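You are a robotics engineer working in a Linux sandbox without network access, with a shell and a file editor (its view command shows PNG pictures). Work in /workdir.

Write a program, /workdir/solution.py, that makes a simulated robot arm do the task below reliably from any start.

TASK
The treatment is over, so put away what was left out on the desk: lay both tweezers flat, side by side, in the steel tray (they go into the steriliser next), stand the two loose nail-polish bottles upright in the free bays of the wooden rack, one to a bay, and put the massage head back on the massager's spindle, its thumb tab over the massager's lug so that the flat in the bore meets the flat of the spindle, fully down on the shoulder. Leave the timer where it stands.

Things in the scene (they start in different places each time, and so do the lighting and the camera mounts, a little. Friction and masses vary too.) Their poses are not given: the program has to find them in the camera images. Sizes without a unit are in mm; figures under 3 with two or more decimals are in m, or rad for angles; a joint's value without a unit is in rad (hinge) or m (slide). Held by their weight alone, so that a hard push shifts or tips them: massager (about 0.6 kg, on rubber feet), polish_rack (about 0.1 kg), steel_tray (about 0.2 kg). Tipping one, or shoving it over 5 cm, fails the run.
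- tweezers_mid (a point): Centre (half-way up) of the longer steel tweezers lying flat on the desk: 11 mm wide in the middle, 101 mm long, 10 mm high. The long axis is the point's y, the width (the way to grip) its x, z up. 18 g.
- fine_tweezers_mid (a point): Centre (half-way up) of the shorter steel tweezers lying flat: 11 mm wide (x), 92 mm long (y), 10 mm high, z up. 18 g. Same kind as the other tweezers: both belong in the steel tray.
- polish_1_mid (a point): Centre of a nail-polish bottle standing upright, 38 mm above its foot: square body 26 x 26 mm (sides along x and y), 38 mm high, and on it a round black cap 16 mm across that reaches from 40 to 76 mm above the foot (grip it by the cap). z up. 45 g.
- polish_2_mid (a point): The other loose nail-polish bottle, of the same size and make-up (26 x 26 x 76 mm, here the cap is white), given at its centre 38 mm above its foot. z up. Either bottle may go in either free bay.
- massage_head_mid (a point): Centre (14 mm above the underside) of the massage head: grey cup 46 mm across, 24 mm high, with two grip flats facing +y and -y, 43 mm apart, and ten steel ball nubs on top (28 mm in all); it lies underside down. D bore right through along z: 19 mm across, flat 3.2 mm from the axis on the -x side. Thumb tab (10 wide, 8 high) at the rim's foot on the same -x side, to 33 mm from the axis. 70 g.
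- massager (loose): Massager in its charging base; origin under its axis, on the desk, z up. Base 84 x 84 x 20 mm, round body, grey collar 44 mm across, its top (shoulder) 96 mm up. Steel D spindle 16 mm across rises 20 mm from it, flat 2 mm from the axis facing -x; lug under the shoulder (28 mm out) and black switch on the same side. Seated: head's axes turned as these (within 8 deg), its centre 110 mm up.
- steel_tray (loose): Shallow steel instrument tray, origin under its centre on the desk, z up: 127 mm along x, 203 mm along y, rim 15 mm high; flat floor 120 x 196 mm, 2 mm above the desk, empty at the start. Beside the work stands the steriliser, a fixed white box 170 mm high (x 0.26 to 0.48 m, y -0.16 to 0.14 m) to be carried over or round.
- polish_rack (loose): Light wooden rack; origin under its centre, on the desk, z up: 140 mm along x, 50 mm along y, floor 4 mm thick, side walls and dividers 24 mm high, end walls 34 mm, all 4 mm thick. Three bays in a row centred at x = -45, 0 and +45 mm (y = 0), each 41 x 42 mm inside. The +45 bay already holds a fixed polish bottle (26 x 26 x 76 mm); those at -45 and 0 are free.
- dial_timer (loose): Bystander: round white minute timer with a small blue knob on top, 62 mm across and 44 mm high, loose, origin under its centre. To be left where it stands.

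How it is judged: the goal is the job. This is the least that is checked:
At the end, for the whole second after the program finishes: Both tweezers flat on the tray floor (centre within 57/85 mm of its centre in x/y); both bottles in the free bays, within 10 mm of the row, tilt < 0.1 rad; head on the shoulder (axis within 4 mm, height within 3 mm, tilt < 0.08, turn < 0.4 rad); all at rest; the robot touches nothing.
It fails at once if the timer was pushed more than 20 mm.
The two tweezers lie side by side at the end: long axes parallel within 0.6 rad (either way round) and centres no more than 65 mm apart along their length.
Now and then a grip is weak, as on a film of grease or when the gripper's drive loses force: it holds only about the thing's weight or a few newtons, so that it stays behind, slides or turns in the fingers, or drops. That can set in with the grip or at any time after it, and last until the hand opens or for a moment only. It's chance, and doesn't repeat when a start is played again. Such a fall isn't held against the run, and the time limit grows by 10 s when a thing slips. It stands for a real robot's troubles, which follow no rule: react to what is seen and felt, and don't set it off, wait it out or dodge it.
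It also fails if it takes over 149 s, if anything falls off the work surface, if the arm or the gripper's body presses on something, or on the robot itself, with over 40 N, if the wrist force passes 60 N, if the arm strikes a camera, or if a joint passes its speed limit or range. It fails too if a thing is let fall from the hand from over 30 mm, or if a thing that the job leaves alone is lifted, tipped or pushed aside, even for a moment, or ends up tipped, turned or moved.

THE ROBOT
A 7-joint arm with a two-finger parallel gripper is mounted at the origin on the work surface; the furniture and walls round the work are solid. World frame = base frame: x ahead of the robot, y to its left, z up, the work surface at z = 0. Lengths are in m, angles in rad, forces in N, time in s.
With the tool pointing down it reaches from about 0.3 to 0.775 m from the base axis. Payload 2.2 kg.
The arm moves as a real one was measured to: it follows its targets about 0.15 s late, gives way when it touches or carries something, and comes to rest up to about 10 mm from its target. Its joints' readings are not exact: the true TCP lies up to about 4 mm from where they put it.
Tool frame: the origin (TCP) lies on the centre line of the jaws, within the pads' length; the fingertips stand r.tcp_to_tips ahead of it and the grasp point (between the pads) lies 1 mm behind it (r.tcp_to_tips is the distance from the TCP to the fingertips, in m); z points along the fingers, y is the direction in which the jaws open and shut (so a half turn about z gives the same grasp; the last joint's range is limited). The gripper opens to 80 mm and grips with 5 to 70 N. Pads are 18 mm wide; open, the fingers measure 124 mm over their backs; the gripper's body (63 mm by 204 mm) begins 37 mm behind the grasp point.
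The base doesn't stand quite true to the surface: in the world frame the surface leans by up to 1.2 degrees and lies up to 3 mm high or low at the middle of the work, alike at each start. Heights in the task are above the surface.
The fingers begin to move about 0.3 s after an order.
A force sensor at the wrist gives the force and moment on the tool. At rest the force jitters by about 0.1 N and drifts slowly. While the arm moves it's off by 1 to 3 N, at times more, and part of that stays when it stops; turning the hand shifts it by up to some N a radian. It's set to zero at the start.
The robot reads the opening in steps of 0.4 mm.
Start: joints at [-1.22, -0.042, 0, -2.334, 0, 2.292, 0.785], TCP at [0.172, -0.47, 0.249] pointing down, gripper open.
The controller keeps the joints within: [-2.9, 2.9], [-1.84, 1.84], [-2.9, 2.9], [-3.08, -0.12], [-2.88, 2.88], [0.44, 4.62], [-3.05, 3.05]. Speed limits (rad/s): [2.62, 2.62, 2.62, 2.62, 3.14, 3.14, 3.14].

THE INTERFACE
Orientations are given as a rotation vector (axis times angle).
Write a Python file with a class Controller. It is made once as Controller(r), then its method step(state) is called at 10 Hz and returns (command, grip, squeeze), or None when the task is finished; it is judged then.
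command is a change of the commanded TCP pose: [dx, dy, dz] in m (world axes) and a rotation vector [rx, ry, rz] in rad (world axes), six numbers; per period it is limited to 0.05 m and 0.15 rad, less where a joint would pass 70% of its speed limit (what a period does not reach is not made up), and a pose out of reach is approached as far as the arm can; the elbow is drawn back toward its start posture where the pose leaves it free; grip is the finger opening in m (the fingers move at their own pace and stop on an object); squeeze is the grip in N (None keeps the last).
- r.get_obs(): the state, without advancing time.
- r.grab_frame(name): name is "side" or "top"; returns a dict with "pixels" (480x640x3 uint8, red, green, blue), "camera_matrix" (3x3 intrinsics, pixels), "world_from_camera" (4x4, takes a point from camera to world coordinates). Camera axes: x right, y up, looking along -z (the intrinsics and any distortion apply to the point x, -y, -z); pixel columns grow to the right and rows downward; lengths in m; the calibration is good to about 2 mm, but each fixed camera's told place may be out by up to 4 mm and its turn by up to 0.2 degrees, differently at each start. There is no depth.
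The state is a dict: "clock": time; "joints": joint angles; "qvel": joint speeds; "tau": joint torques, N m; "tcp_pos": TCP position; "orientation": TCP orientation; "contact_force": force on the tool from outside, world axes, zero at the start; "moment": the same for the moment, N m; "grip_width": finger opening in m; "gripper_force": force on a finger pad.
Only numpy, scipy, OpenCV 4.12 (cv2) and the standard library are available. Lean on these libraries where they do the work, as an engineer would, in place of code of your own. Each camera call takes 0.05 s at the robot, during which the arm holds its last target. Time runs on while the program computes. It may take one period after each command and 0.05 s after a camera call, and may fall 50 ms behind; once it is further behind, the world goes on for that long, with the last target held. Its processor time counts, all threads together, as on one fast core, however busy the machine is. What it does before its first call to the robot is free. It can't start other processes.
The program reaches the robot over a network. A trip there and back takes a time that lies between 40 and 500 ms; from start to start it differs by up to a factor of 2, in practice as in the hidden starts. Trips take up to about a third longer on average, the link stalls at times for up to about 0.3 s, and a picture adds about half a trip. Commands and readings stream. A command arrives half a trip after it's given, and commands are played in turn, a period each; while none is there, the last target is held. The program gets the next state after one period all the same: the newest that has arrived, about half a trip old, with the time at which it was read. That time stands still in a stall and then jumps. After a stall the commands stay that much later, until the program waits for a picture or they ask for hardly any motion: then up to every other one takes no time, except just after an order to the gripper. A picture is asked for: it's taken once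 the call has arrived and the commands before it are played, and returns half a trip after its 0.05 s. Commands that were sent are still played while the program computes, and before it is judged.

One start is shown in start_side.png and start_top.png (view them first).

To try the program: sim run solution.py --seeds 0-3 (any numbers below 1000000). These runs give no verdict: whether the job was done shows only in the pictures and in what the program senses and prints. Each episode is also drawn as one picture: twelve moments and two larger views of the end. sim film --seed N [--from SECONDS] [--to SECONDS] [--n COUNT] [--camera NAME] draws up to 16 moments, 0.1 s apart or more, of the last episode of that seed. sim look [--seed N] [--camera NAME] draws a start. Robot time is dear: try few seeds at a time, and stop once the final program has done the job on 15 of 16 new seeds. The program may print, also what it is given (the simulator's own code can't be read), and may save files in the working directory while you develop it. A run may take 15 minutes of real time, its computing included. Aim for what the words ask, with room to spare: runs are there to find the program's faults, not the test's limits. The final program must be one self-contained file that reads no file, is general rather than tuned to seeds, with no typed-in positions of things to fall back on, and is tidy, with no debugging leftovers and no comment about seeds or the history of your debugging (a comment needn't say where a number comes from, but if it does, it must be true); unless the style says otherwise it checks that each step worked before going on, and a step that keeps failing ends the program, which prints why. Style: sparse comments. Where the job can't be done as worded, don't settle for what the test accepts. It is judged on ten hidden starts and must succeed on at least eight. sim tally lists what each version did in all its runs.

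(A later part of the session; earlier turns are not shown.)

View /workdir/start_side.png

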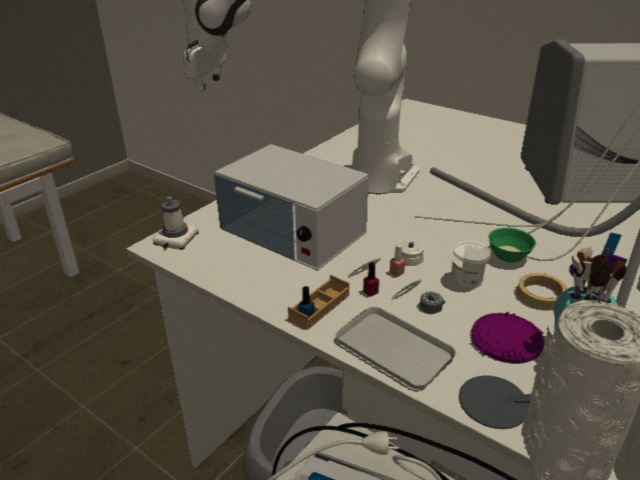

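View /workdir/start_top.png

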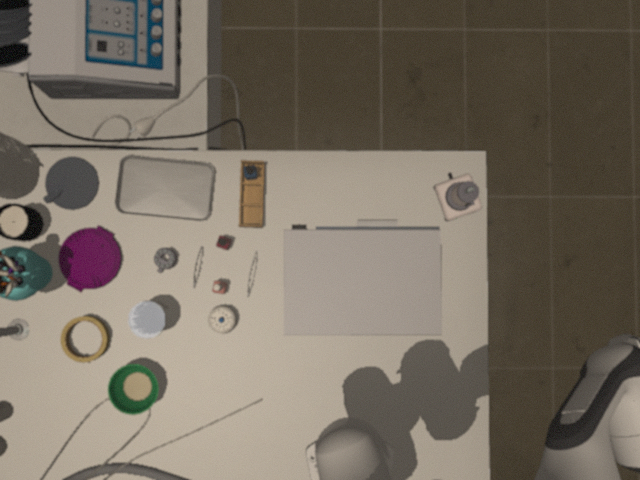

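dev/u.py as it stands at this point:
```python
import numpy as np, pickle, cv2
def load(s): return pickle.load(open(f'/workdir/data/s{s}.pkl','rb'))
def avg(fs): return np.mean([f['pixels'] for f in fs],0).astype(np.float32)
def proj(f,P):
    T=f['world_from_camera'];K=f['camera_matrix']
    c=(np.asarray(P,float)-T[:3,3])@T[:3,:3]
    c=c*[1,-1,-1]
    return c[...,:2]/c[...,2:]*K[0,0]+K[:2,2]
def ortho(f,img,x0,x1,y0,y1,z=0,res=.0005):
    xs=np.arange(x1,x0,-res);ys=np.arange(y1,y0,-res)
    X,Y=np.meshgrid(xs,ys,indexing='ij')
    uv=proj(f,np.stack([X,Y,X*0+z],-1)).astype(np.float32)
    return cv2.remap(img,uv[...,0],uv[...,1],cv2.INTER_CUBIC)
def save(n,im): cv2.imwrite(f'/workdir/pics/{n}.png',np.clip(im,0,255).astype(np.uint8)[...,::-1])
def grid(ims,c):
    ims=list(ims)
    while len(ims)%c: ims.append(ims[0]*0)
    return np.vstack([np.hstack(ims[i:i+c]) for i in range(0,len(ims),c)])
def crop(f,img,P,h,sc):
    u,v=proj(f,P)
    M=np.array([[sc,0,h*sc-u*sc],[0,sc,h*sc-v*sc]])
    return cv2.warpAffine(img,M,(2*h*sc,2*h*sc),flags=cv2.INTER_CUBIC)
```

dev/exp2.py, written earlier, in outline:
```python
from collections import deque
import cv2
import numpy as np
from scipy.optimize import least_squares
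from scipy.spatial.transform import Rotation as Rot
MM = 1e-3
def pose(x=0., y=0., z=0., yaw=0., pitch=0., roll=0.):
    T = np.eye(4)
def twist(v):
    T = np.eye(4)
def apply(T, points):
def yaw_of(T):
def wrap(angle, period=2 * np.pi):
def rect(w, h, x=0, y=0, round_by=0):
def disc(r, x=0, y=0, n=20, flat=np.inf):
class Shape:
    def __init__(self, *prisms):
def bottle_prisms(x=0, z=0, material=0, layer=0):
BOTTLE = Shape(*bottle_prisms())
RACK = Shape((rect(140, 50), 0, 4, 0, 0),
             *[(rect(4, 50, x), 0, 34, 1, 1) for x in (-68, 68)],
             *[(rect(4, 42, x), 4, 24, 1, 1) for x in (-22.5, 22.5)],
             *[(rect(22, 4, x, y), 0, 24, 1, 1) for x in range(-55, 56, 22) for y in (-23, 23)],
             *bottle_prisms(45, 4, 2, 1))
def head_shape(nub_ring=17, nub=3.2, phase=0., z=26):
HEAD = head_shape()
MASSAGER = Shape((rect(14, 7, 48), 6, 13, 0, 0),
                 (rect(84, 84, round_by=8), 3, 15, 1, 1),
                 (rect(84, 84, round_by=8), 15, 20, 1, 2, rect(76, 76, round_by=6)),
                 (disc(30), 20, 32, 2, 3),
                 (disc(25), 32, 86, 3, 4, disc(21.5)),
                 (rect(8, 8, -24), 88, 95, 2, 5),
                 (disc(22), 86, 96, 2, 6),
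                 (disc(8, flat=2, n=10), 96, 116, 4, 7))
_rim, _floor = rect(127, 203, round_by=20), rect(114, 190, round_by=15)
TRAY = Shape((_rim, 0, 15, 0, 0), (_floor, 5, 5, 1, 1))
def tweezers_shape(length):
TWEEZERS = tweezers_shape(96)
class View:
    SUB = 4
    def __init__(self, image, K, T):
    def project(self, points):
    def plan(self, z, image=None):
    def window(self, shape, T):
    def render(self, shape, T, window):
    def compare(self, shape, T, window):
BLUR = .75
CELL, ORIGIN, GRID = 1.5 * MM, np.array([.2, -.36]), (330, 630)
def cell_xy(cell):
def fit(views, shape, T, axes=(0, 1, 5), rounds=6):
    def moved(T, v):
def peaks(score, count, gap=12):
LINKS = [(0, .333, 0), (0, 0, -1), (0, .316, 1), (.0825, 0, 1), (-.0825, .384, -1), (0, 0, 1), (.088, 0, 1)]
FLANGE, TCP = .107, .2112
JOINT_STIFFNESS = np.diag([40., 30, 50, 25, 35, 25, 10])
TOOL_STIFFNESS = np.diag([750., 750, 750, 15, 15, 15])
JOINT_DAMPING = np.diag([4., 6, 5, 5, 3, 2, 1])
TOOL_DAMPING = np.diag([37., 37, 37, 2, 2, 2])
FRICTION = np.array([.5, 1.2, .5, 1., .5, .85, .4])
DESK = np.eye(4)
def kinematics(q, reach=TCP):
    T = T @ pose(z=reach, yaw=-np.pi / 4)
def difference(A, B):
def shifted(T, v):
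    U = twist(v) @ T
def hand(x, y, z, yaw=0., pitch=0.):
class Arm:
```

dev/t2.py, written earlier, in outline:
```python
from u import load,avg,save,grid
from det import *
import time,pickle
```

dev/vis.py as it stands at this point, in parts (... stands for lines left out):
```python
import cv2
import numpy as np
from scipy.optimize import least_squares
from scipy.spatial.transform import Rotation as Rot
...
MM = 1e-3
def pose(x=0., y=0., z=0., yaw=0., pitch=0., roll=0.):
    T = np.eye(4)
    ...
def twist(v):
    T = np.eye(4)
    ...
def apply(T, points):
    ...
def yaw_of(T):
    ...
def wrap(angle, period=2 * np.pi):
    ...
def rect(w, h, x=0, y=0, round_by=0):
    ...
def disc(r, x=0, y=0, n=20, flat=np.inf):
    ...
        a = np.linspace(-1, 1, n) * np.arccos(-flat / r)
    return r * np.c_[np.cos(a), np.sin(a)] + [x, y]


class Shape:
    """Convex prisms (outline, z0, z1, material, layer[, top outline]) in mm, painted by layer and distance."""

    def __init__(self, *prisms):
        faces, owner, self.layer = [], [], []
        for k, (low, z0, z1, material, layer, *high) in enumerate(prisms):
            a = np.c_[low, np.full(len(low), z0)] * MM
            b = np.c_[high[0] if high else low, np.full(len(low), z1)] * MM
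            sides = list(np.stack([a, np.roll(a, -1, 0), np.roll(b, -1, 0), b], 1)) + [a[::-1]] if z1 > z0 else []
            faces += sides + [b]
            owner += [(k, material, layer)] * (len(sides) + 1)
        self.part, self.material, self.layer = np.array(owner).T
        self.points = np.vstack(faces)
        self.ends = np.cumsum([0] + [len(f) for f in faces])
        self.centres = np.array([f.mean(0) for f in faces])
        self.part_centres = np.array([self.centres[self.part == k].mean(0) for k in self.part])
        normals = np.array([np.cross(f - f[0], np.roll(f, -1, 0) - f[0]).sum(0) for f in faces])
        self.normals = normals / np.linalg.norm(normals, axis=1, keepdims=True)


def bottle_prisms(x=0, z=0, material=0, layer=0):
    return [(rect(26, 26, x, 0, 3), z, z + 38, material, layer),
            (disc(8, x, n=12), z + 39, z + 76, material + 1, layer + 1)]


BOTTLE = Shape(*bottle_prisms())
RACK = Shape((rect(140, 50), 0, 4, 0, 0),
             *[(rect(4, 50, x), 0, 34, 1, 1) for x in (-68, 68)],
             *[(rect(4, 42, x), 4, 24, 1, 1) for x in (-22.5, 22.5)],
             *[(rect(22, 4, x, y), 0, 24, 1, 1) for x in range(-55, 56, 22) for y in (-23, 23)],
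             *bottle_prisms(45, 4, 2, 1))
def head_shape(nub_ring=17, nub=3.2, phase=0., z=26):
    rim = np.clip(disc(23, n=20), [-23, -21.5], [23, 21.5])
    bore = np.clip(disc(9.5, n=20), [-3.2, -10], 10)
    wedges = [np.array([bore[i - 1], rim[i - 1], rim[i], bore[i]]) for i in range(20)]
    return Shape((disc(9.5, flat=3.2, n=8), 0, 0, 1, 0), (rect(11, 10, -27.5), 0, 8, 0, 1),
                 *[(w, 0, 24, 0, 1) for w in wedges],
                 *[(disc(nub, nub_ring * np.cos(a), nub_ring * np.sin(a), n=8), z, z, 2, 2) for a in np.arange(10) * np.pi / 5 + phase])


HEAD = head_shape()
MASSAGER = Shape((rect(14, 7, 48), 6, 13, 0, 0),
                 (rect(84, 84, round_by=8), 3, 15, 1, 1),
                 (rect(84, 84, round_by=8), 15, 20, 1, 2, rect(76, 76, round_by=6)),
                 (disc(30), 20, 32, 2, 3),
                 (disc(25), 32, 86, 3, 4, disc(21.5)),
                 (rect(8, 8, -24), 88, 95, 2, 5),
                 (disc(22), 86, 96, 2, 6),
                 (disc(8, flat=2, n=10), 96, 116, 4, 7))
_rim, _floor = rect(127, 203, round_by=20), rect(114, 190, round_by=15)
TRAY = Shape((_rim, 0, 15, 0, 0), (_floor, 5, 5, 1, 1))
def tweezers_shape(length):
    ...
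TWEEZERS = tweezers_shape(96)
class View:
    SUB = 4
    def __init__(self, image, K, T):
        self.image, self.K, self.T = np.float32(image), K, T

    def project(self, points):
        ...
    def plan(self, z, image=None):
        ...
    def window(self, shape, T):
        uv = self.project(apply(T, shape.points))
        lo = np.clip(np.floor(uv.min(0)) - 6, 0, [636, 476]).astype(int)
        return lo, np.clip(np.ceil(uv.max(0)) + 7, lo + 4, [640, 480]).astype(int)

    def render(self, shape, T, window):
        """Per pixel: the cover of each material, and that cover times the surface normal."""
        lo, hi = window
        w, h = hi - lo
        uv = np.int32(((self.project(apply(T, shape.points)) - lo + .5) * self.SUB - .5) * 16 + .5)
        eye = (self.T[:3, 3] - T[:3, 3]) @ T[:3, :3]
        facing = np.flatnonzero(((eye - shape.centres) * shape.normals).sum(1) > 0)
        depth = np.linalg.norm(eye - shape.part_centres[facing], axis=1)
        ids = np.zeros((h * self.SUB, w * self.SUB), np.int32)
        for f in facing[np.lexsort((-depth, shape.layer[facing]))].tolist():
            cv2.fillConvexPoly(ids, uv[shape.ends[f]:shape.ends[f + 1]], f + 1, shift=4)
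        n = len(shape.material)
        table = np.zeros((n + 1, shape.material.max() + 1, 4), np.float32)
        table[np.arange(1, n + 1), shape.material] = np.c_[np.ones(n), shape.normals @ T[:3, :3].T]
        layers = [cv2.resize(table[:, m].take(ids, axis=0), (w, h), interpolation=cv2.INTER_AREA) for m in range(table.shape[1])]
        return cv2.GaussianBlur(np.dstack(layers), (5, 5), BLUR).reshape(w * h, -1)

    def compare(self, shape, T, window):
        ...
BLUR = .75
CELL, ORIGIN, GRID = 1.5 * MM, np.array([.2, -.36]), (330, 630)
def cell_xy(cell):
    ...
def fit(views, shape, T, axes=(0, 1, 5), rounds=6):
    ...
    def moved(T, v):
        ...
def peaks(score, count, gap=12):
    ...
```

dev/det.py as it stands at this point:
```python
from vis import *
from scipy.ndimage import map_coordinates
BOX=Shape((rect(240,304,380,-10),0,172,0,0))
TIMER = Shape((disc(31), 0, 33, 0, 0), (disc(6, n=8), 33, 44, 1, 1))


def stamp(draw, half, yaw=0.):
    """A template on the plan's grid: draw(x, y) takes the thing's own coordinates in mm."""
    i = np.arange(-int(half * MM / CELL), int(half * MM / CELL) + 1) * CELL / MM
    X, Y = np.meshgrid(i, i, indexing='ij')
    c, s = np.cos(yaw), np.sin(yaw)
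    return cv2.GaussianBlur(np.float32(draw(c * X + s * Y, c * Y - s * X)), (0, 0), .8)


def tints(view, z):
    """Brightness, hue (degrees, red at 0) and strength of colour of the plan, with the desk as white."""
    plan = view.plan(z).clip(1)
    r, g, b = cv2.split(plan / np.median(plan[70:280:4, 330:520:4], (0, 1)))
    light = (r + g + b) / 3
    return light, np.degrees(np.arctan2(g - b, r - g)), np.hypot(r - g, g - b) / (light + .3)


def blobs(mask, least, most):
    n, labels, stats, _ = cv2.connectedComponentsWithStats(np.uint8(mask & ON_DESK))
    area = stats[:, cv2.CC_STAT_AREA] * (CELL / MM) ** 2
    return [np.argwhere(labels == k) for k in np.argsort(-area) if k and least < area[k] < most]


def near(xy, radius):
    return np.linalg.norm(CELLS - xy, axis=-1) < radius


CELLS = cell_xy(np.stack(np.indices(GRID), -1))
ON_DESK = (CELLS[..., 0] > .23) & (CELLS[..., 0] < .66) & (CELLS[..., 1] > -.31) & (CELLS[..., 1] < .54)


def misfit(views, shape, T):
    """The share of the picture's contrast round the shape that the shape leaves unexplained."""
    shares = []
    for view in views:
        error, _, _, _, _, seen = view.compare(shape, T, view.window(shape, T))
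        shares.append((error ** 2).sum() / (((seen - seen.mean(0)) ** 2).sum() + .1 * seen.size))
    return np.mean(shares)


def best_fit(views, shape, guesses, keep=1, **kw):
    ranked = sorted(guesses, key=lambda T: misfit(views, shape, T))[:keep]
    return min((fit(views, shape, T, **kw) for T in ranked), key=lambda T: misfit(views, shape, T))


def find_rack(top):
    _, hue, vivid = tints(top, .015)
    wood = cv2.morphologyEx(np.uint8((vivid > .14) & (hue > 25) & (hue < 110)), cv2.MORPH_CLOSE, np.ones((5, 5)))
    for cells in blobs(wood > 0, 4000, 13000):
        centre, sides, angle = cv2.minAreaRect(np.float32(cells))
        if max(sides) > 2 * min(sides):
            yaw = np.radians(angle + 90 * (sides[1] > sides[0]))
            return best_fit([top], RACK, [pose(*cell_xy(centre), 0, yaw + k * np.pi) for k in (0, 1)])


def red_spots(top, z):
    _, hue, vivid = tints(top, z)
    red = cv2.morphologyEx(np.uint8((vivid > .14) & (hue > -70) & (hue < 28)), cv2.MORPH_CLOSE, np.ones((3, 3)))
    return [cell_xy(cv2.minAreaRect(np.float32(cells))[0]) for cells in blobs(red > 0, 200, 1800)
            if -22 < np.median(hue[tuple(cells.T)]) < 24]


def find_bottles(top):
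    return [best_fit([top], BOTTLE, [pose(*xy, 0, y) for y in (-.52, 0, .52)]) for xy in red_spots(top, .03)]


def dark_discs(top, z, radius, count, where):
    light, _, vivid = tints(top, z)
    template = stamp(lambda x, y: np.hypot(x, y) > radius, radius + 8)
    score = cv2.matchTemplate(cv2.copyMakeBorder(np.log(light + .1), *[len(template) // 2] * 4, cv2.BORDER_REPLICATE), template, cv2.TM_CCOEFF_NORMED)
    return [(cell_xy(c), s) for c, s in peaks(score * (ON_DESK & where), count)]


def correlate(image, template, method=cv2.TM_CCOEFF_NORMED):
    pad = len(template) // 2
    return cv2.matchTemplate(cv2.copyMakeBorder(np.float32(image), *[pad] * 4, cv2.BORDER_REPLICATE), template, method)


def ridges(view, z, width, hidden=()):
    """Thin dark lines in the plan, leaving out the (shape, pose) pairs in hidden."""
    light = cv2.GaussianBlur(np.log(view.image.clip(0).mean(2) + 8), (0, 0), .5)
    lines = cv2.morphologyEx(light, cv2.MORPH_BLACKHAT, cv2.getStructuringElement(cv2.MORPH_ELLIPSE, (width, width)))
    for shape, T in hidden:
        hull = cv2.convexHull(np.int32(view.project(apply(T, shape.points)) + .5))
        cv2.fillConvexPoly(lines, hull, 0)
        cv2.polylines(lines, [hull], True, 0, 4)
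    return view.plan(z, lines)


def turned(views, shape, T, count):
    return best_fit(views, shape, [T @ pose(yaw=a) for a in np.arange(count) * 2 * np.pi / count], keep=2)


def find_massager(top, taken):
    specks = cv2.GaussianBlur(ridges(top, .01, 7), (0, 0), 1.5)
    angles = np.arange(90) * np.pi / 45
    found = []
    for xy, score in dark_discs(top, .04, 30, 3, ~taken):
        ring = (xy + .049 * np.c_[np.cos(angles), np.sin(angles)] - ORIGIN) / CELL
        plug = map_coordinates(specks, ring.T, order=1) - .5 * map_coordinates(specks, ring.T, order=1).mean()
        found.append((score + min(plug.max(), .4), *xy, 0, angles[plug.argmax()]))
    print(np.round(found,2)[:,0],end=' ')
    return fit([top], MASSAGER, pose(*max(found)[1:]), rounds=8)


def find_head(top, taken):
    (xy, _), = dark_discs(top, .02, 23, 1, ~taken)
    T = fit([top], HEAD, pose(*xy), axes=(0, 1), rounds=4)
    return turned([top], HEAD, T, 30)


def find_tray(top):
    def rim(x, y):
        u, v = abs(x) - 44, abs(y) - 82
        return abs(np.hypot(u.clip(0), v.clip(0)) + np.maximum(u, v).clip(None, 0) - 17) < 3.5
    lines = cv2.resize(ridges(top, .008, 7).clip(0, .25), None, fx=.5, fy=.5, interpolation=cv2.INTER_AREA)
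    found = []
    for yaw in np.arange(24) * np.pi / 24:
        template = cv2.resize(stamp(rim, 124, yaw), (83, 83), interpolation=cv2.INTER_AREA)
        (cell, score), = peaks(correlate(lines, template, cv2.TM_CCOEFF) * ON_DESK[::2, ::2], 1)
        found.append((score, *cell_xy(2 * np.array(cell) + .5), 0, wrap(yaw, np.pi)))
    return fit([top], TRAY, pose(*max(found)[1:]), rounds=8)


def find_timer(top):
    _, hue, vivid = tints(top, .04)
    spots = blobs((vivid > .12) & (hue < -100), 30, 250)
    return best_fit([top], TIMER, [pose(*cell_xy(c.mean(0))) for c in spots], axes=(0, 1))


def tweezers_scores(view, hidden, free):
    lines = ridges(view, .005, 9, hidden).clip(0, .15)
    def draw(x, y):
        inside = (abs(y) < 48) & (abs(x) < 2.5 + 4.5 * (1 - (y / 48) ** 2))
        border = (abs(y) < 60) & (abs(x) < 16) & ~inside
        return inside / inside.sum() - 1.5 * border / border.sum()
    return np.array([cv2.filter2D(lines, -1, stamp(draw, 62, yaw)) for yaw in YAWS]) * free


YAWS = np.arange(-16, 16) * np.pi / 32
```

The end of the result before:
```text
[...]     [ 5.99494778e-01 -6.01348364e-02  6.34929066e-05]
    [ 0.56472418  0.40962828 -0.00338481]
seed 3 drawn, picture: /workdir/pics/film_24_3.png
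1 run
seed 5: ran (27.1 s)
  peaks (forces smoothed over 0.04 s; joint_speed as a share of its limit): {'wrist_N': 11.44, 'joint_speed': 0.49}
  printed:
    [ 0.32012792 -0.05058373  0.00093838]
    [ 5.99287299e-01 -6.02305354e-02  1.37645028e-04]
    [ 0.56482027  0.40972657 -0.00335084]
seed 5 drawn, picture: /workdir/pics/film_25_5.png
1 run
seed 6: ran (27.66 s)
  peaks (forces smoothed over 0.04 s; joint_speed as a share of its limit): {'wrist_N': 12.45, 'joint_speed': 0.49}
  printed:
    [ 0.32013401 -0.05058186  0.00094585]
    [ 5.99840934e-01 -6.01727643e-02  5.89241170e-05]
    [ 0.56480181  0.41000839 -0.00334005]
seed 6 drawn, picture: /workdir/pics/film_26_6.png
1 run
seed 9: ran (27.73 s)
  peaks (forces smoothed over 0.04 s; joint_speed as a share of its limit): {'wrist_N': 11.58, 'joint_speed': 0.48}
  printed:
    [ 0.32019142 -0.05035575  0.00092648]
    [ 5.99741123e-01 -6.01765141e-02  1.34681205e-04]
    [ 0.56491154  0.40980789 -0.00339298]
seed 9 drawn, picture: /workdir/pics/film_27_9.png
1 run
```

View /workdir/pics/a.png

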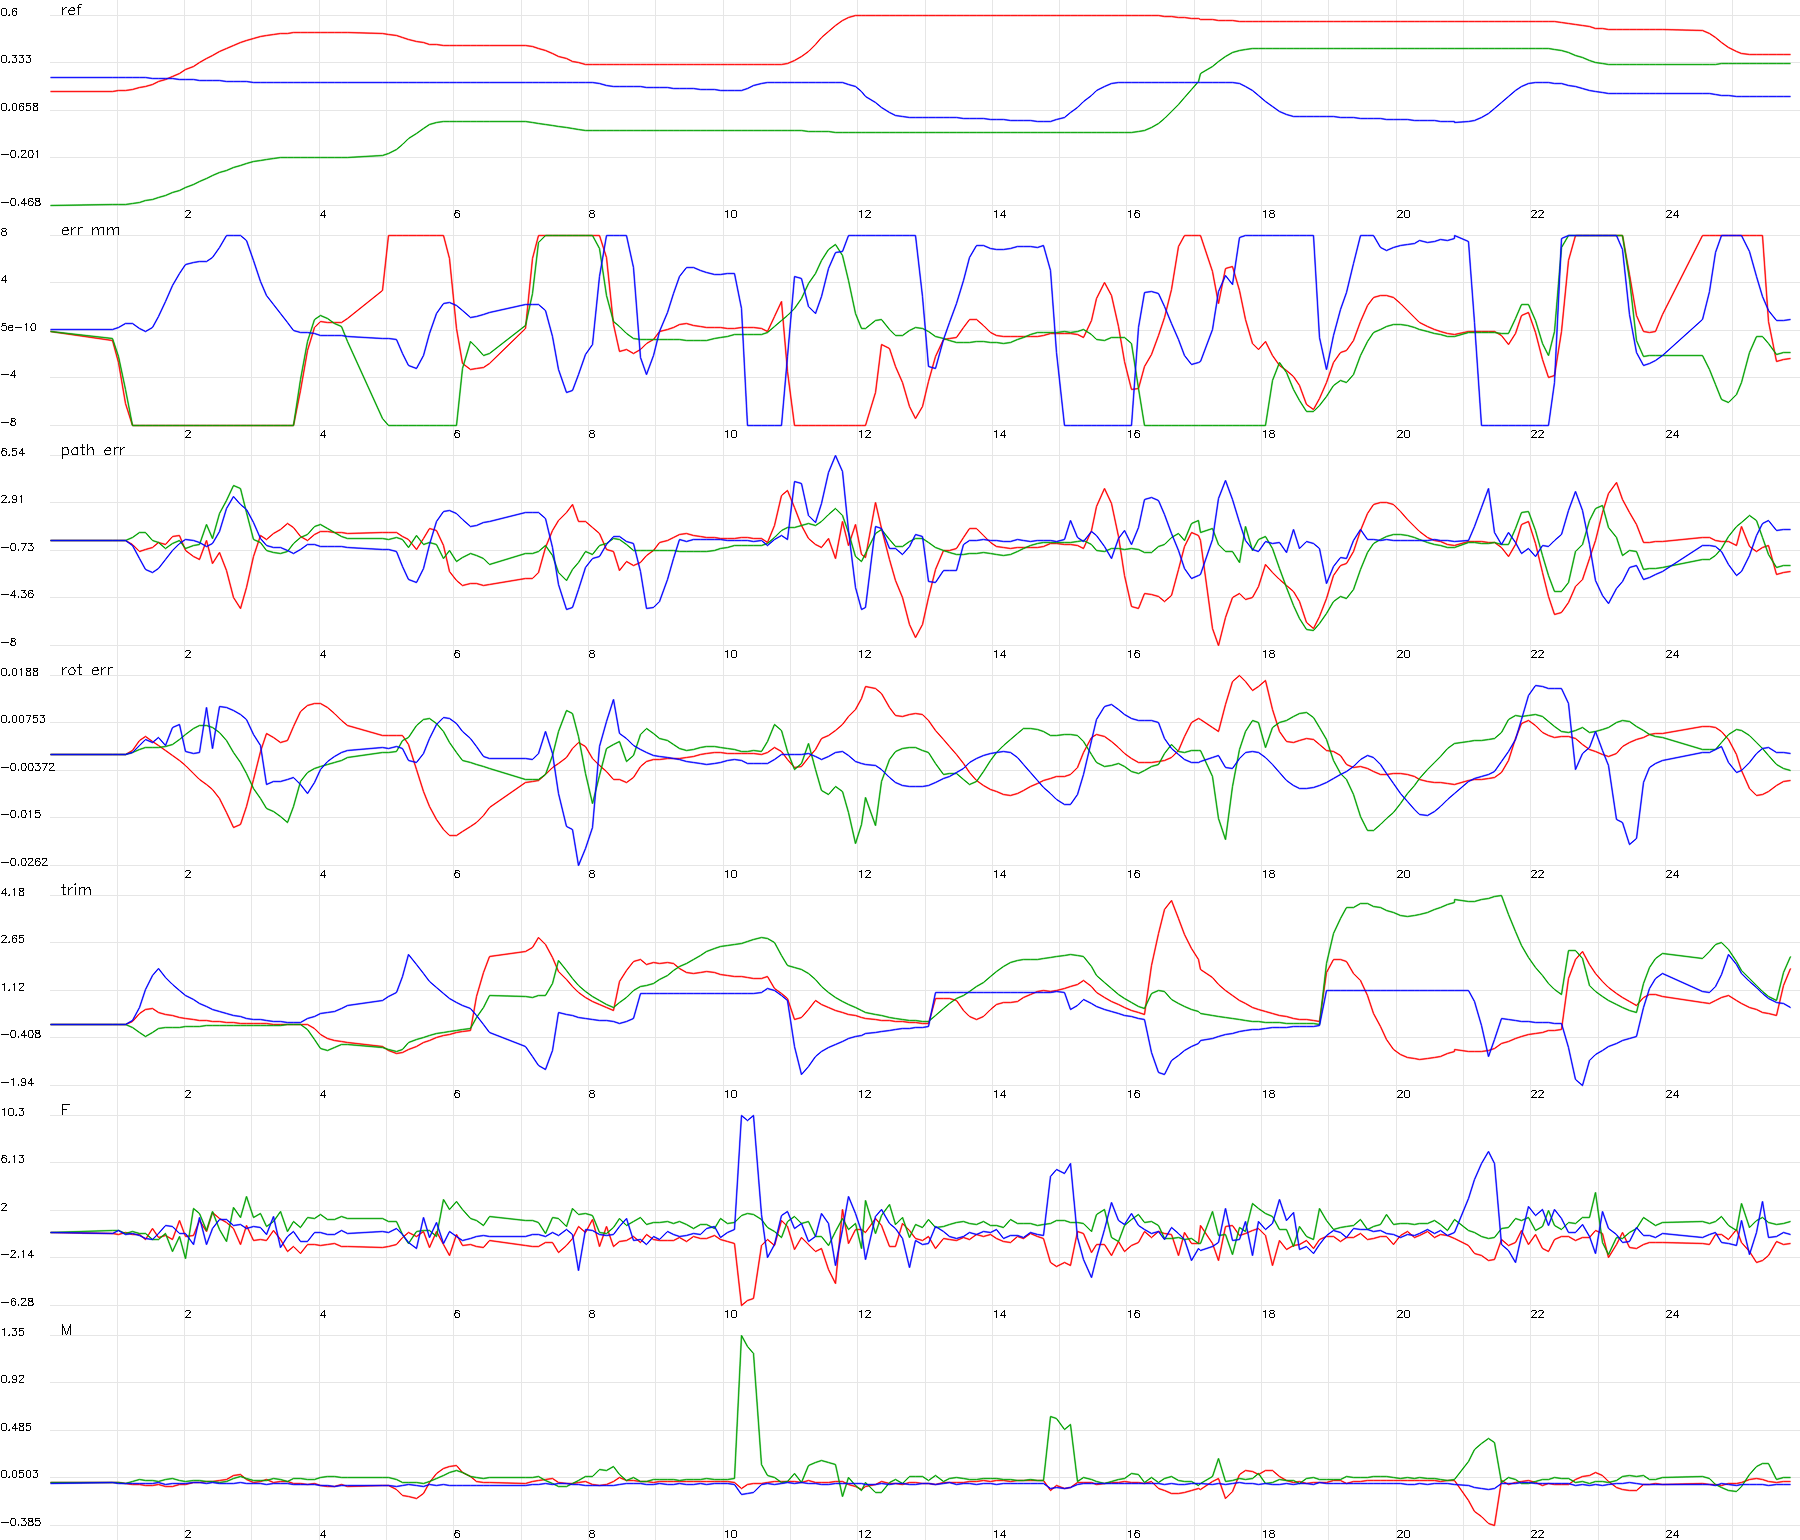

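```bash
cd /workdir/dev; cat > t3.py <<'E'
from u import save,grid
from exp2 import *
import pickle
def crop(v,P,h=24,sc=8,marks=()):
    u,w=v.project(P);M=np.array([[sc,0,h*sc-u*sc],[0,sc,h*sc-w*sc]])
    im=cv2.warpAffine(v.image*1.4,M,(2*h*sc,2*h*sc),flags=cv2.INTER_CUBIC)
    for m in marks:
        cv2.circle(im,tuple(int(c) for c in M@np.r_[v.project(m),1]),2,(255,0,0),-1)
    return im
ims=[]
for s in (2,5):
    log,pics,touch=pickle.load(open(f'../data/e2_{s}.pkl','rb'))
    for tag,ft,fs,st in pics[2:]:
        top,side=[View(f['pixels'],f['camera_matrix'],f['world_from_camera']) for f in (ft,fs)]
        T=kinematics(st['joints'])[0];w=st['grip_width']/2
        ims.append(crop(side,T[:3,3],marks=apply(T,[[x,y,z] for x in (-.009,.009) for y in (-w,w) for z in (-.01,.008)])))
        c=apply(T,[0,0,-.29]);ims.append(crop(top,c,48,4,marks=[c]))
save('a',grid(ims,4))
E
python3 t3.py
```

View /workdir/pics/a.png

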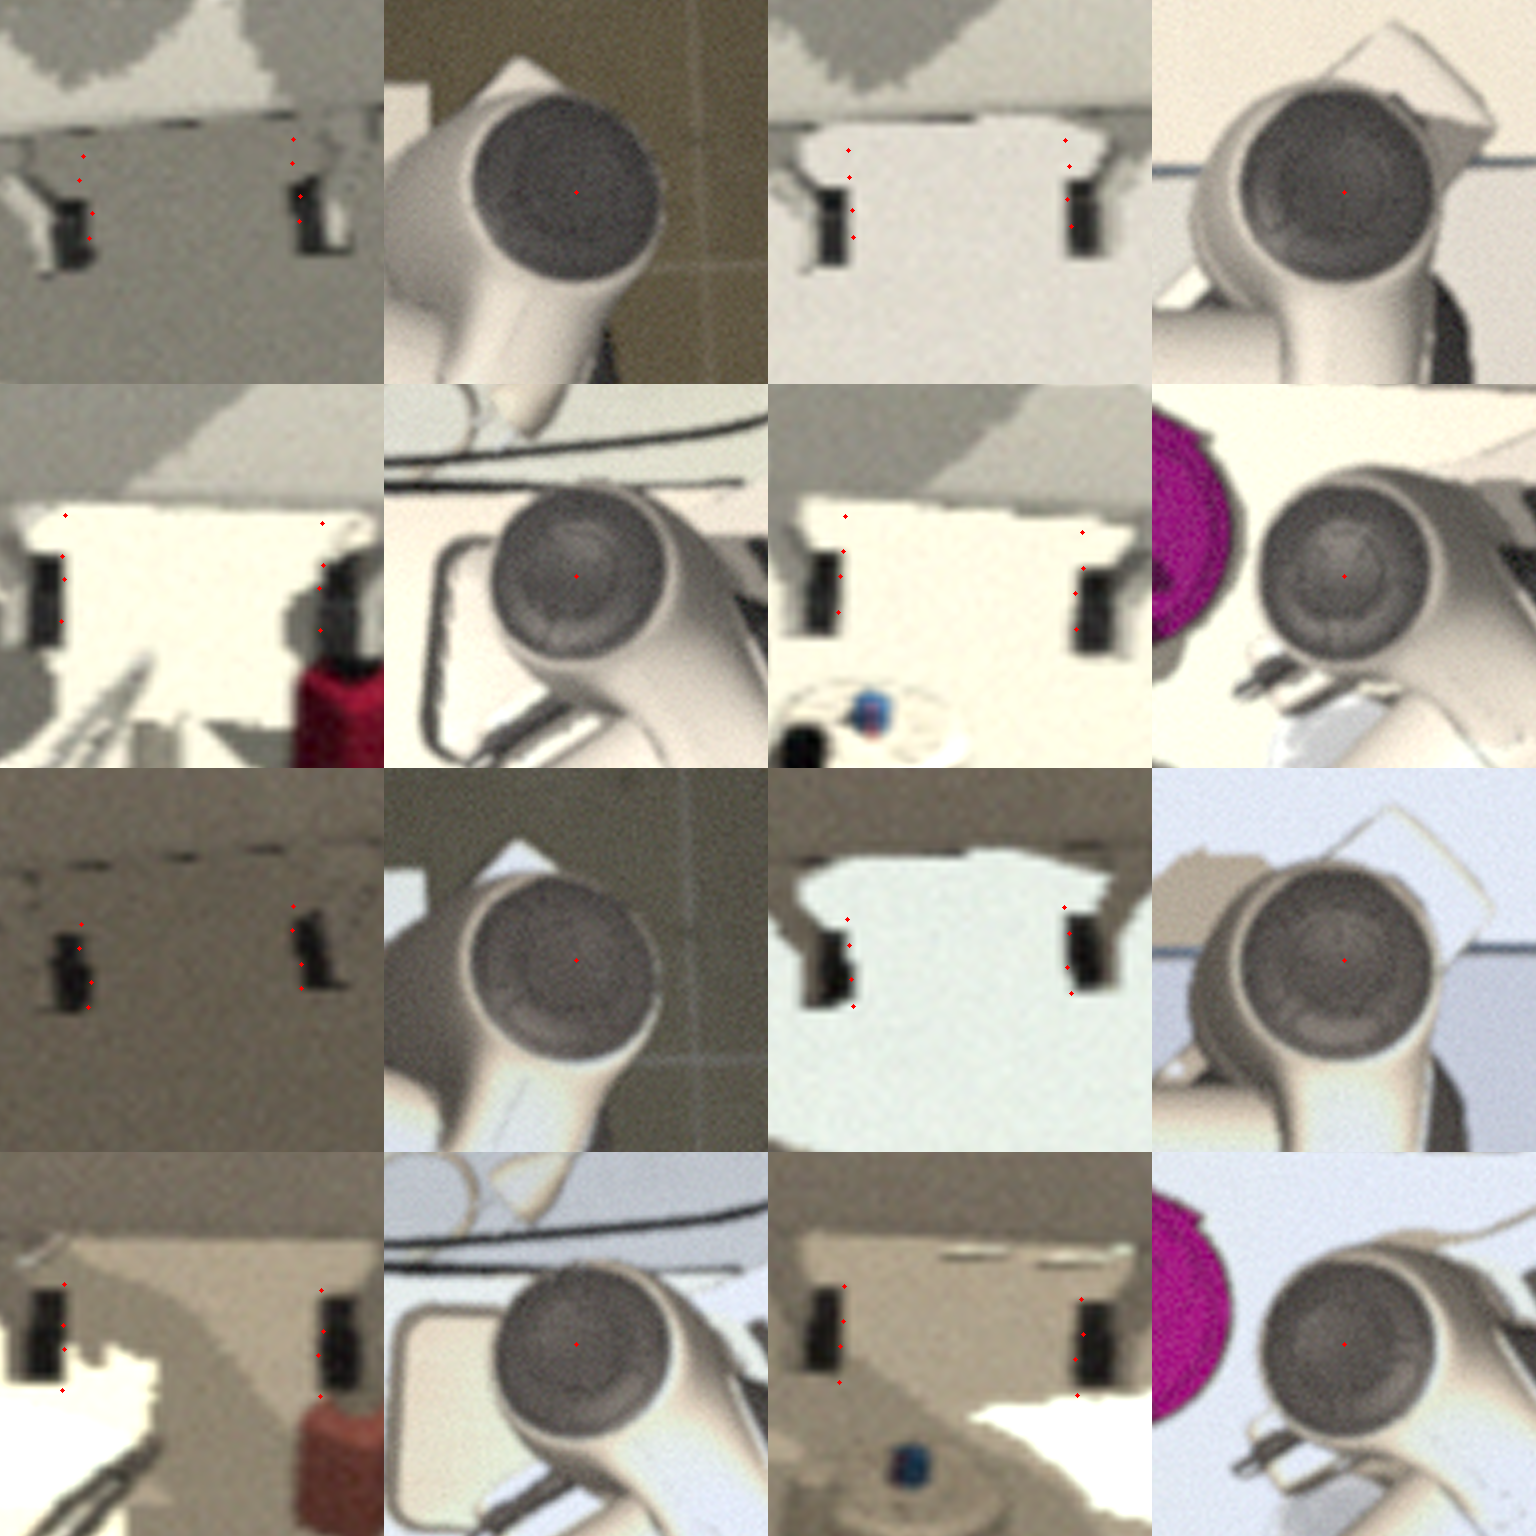

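```bash
cd /workdir/dev; python3 - <<'E'
s=open('vis.py').read()
s=s.replace("    def __init__(self, *prisms):","    def __init__(self, *prisms, shadow=False):\n        self.shadow = shadow")
s=s.replace("self.image, self.K, self.T = np.float32(image), K, T","self.image, self.K, self.T, self.sun = np.float32(image), K, T, None")
s=s.replace('''        uv = self.project(apply(T, shape.points))
        lo =''','''        uv = self.project(apply(T, shape.points))
        lo =''')
a=s.index("        uv = np.int32(((self.project");b=s.index("        layers = [cv2.resize")
s=s[:a]+'''        fine = lambda points: np.int32(((self.project(points) - lo + .5) * self.SUB - .5) * 16 + .5)
        points = apply(T, shape.points)
        n, materials = len(shape.material), shape.material.max() + 1
        ids = np.zeros((h * self.SUB, w * self.SUB), np.int32)
        table = np.zeros((n + 2, materials + 1, 4), np.float32)
        table[np.arange(1, n + 1), shape.material] = np.c_[np.ones(n), shape.normals @ T[:3, :3].T]
        table[n + 1, materials, 0] = 1
        if shape.shadow and self.sun is not None:
            uv = fine(points + (points[:, 2:] - T[2, 3]) * np.r_[self.sun, -1])
            for f in np.flatnonzero(shape.normals @ (np.r_[self.sun, -1] @ T[:3, :3]) < 0).tolist():
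                cv2.fillConvexPoly(ids, uv[shape.ends[f]:shape.ends[f + 1]], n + 1, shift=4)
        uv, eye = fine(points), (self.T[:3, 3] - T[:3, 3]) @ T[:3, :3]
        facing = np.flatnonzero(((eye - shape.centres) * shape.normals).sum(1) > 0)
        depth = np.linalg.norm(eye - shape.part_centres[facing], axis=1)
        for f in facing[np.lexsort((-depth, shape.layer[facing]))].tolist():
            cv2.fillConvexPoly(ids, uv[shape.ends[f]:shape.ends[f + 1]], f + 1, shift=4)
'''+s[b:]
s=s.replace("for a in np.arange(10) * np.pi / 5 + phase])","for a in np.arange(10) * np.pi / 5 + phase], shadow=True)").replace("BOTTLE = Shape(*bottle_prisms())","BOTTLE = Shape(*bottle_prisms(), shadow=True)").replace("96, 116, 4, 7))","96, 116, 4, 7), shadow=True)")
open('vis.py','w').write(s)
s=open('det.py').read()
s+='''

def find_sun(top, bottles):
    """Where a point's shadow falls per unit of height, judged from the bottles' shadows."""
    light, _, _ = tints(top, 0)
    suns = np.stack(np.meshgrid(*[np.arange(-1.2, 1.21, .06)] * 2), -1).reshape(-1, 2)
    score = np.zeros(len(suns))
    for T in bottles:
        body = np.zeros(top.image.shape[:2], np.float32)
        hull = cv2.convexHull(np.int32(top.project(apply(T, BOTTLE.points)) + .5))
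        cv2.fillConvexPoly(body, hull, 1)
        where = (near(T[:2, 3], .09) & (top.plan(0, cv2.dilate(body, np.ones((3, 3)))) < .3))[::2, ::2]
        offset, level = np.float32(CELLS[::2, ::2][where] - T[:2, 3]), light[::2, ::2][where]
        dark = np.clip(np.median(level) - level, 0, .3)
        along, length = np.float32(suns) @ offset.T, np.float32((suns ** 2).sum(1)[:, None] + 1e-6)
        shaded = False
        for height, radius in (.038, .0145), (.074, .008):
            h = np.clip(along / length, 0, height)
            shaded = shaded | ((offset ** 2).sum(1) - 2 * h * along + h * h * length < radius ** 2)
        score += shaded @ (dark - .03) / np.sqrt(shaded.sum(1) + 5)
    return suns[score.argmax()] * (score.max() > .1)


def pads_shape(opening):
    return Shape(*[(rect(18, 8, 0, k * (opening / MM / 2 + 4)), -9, 8, 0, 0) for k in (-1, 1)])


def find_pads(side, tool, opening):
    shape = pads_shape(opening)
    lo, hi = side.window(shape, tool)
    cover = side.render(shape, tool, (lo, hi))[:, 0].reshape((hi - lo)[::-1])
    dark = -np.log(side.image[lo[1] - 8:hi[1] + 8, lo[0] - 8:hi[0] + 8].mean(2) + 5)
    du, dv = np.array(cv2.minMaxLoc(cv2.matchTemplate(dark, cover, cv2.TM_CCORR))[3]) - 8
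    T = tool.copy()
    T[:3, 3] += side.T[:3, :2] @ [du, -dv] * np.linalg.norm(tool[:3, 3] - side.T[:3, 3]) / side.K[0, 0]
    return side.project(fit([side], shape, T, axes=(1, 2))[:3, 3])


def find_cap(top, centre):
    """The dark round cap on the wrist, by its edge."""
    uv = top.project(centre)
    radius = .032 * top.K[0, 0] / np.linalg.norm(centre - top.T[:3, 3])
    angles = np.arange(72) * np.pi / 36
    rays, light = np.c_[np.cos(angles), np.sin(angles)], np.log(top.image.mean(2) + 8)
    for reach in 8, 4, 2:
        r = radius + np.arange(-reach, reach, .1)
        profile = map_coordinates(light, (uv + r[:, None, None] * rays).T[::-1], order=1)
        edge = r[gaussian_filter1d(profile, 7, order=1, mode='nearest').argmax(1)]
        result = least_squares(lambda p: rays @ p[:2] + p[2] - edge, [0, 0, radius], loss='cauchy', f_scale=.4)
        uv, radius = uv + result.x[:2], result.x[2]
    return uv
'''
s=s.replace("import map_coordinates","import gaussian_filter1d, map_coordinates").replace("    print(np.round(found,2)[:,0],end=' ')\n","")
open('det.py','w').write(s)
E
cat > t4.py <<'E'
from t2 import *
res=pickle.load(open('res.pkl','rb'));ims=[];tops={}
for s in range(20):
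    d=load(s);top,side=[View(avg(d[n]),d[n][0]['camera_matrix'],d[n][0]['world_from_camera']) for n in ('top','side')]
    r=res[s];t=time.time();top.sun=find_sun(top,r['B']);t=time.time()-t
    tk=near(r['R'][:2,3],.08)|near(r['B'][0][:2,3],.03)|near(r['B'][1][:2,3],.03)
    H=find_head(top,tk|near(r['M'][:2,3],.06));M=fit([top],MASSAGER,r['M']);B=[fit([top],BOTTLE,b) for b in r['B']]
    print(s,top.sun,round(t,2),*[np.r_[(a-b)[:2,3]*1e3,yaw_of(a)-yaw_of(b),misfit([top],sh,a)].round(2) for a,b,sh in ((H,r['H'],HEAD),(M,r['M'],MASSAGER),(B[0],r['B'][0],BOTTLE),(B[1],r['B'][1],BOTTLE))])
    ims+=[show(top,HEAD,H),show(top,MASSAGER,M)];tops[s]=top,H
save('a',grid(ims,5))
import vis
for kw in [{},dict(nub_ring=16),dict(nub_ring=16.5),dict(nub_ring=17.5),dict(nub_ring=18),dict(nub=2.5),dict(nub=3.8),dict(phase=.1),dict(phase=-.1),dict(phase=.314),dict(z=27.5)]:
    sh=head_shape(**kw);print(kw,np.mean([misfit([t],sh,fit([t],sh,H)) for t,H in tops.values()]))
E
OMP_NUM_THREADS=1 python3 t4.py
```

View /workdir/pics/a.png

```text
0 [ 1.2  -1.14] 0.16 [-0.05 -0.06  0.01  0.06] [ 0.   -0.02  0.    0.04] [-0.02 -0.09  0.    0.06] [-0.01 -0.08 -0.01  0.17]
1 [ 0.9 -1.2] 0.09 [ 0.14  0.03 -0.03  0.04] [-0.06  0.03 -0.    0.35] [-0.15 -0.41  0.02  0.04] [-0.  -0.   0.   0.1]
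2 [-0.06 -0.54] 0.09 [ 0.02 -0.03 -0.    0.15] [0.29 0.75 0.01 0.13] [-0.09 -0.2   0.06  0.06] [ 0.29 -0.09 -0.09  0.11]
3 [ 1.08 -1.2 ] 0.09 [ 0.02 -0.01 -0.02  0.04] [-0.03  0.14  0.    0.4 ] [-0.05 -0.06  0.01  0.03] [ 0.02  0.02 -0.    0.04]
4 [-1.2  0. ] 0.09 [-0.04 -0.   -0.    0.05] [-0.    0.02 -0.    0.04] [ 0.13 -0.18 -0.03  0.04] [ 0.03 -0.02 -0.01  0.04]
5 [-1.08  0.3 ] 0.09 [-0.06 -0.    0.    0.03] [0.02 0.   0.   0.05] [-0.06 -0.5  -0.01  0.03] [-0.01  0.07 -0.01  0.09]
6 [-0.96 -0.24] 0.1 [-0.09  0.01  0.01  0.05] [-0.01 -0.01 -0.    0.06] [-0.16 -0.42 -0.01  0.06] [-0.14  0.09 -0.01  0.09]
7 [-0.96 -0.6 ] 0.14 [-0.02 -0.02 -0.    0.03] [ 0.   -0.06  0.    0.05] [-0.02 -0.07 -0.    0.05] [-0.01 -0.01  0.    0.04]
8 [-1.14  0.18] 0.09 [ 0.11 -0.03 -0.03  0.14] [ 0.01 -0.    0.    0.09] [ 0.01 -0.09 -0.01  0.05] [-0.01 -0.03  0.01  0.04]
9 [-0.3  -0.06] 0.09 [ 0.52  0.35 -0.    0.05] [0.19 0.03 0.   0.13] [-0.05  0.02 -0.    0.04] [ 0.13  0.23 -0.03  0.12]
10 [-1.2  -0.06] 0.09 [-0.02 -0.02 -0.    0.03] [ 0.01  0.03 -0.    0.08] [ 0.    0.02 -0.    0.02] [ 0.01  0.1  -0.    0.06]
11 [-0.66 -0.6 ] 0.09 [1.15 1.97 0.07 0.11] [ 0.85  0.27 -0.    0.12] [-0.19  0.12  0.03  0.04] [ 0.54 -0.17 -0.05  0.07]
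12 [1.2  0.12] 0.09 [0.02 0.05 0.   0.05] [-0.   -0.   -0.    0.04] [ 0.01 -0.07  0.    0.04] [ 0.01 -0.01  0.    0.03]
13 [-1.2  -0.96] 0.09 [-0.16 -0.07 -0.    0.03] [ 0.07 -0.14 -0.    0.05] [-0.   -0.03  0.    0.02] [-0.05  0.06  0.    0.04]
14 [-1.2   0.06] 0.11 [-0.02 -0.05 -0.    0.08] [ 0.02  0.02 -0.    0.1 ] [-0.02 -0.06 -0.    0.04] [ 0.03  0.04 -0.    0.11]
15 [ 1.14 -0.18] 0.11 [-0.   -0.04  0.01  0.06] [ 0.   -0.05  0.    0.1 ] [-0.01 -0.05 -0.    0.06] [-0.01 -0.   -0.    0.05]
16 [-1.14  0.18] 0.08 [0.17 0.03 0.   0.14] [-0.06  0.07 -0.    0.06] [-0.06 -0.02 -0.    0.02] [ 0.01  0.01 -0.    0.05]
17 [-0.18  0.  ] 0.09 [ 0.41 -0.17 -0.01  0.06] [ 0.07 -0.01  0.    0.08] [ 0.23 -0.07  0.    0.06] [ 0.06 -0.01  0.    0.03]
18 [-1.2  -0.06] 0.09 [-0.06 -0.03 -0.    0.04] [-0.01 -0.    0.    0.06] [-0.   -0.03  0.    0.03] [ 0.08 -0.01  0.01  0.08]
19 [-0.  0.] 0.09 [ 0.02 -0.06 -0.02  0.07] [-0.04 -0.05  0.    0.03] [-0.   -0.03  0.    0.06] [ 0.02 -0.01  0.    0.05]
{} 0.06581688122933411
{'nub_ring': 16} 0.06576437271137411
{'nub_ring': 16.5} 0.06598790174953986
{'nub_ring': 17.5} 0.06563912240444171
{'nub_ring': 18} 0.06535190745457828
{'nub': 2.5} 0.06574361512757601
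{'nub': 3.8} 0.06613152068722056
{'phase': 0.1} 0.0646815861213043
{'phase': -0.1} 0.06572979253258666
{'phase': 0.314} 0.058308609121039065
{'z': 27.5} 0.06594880062181105
```

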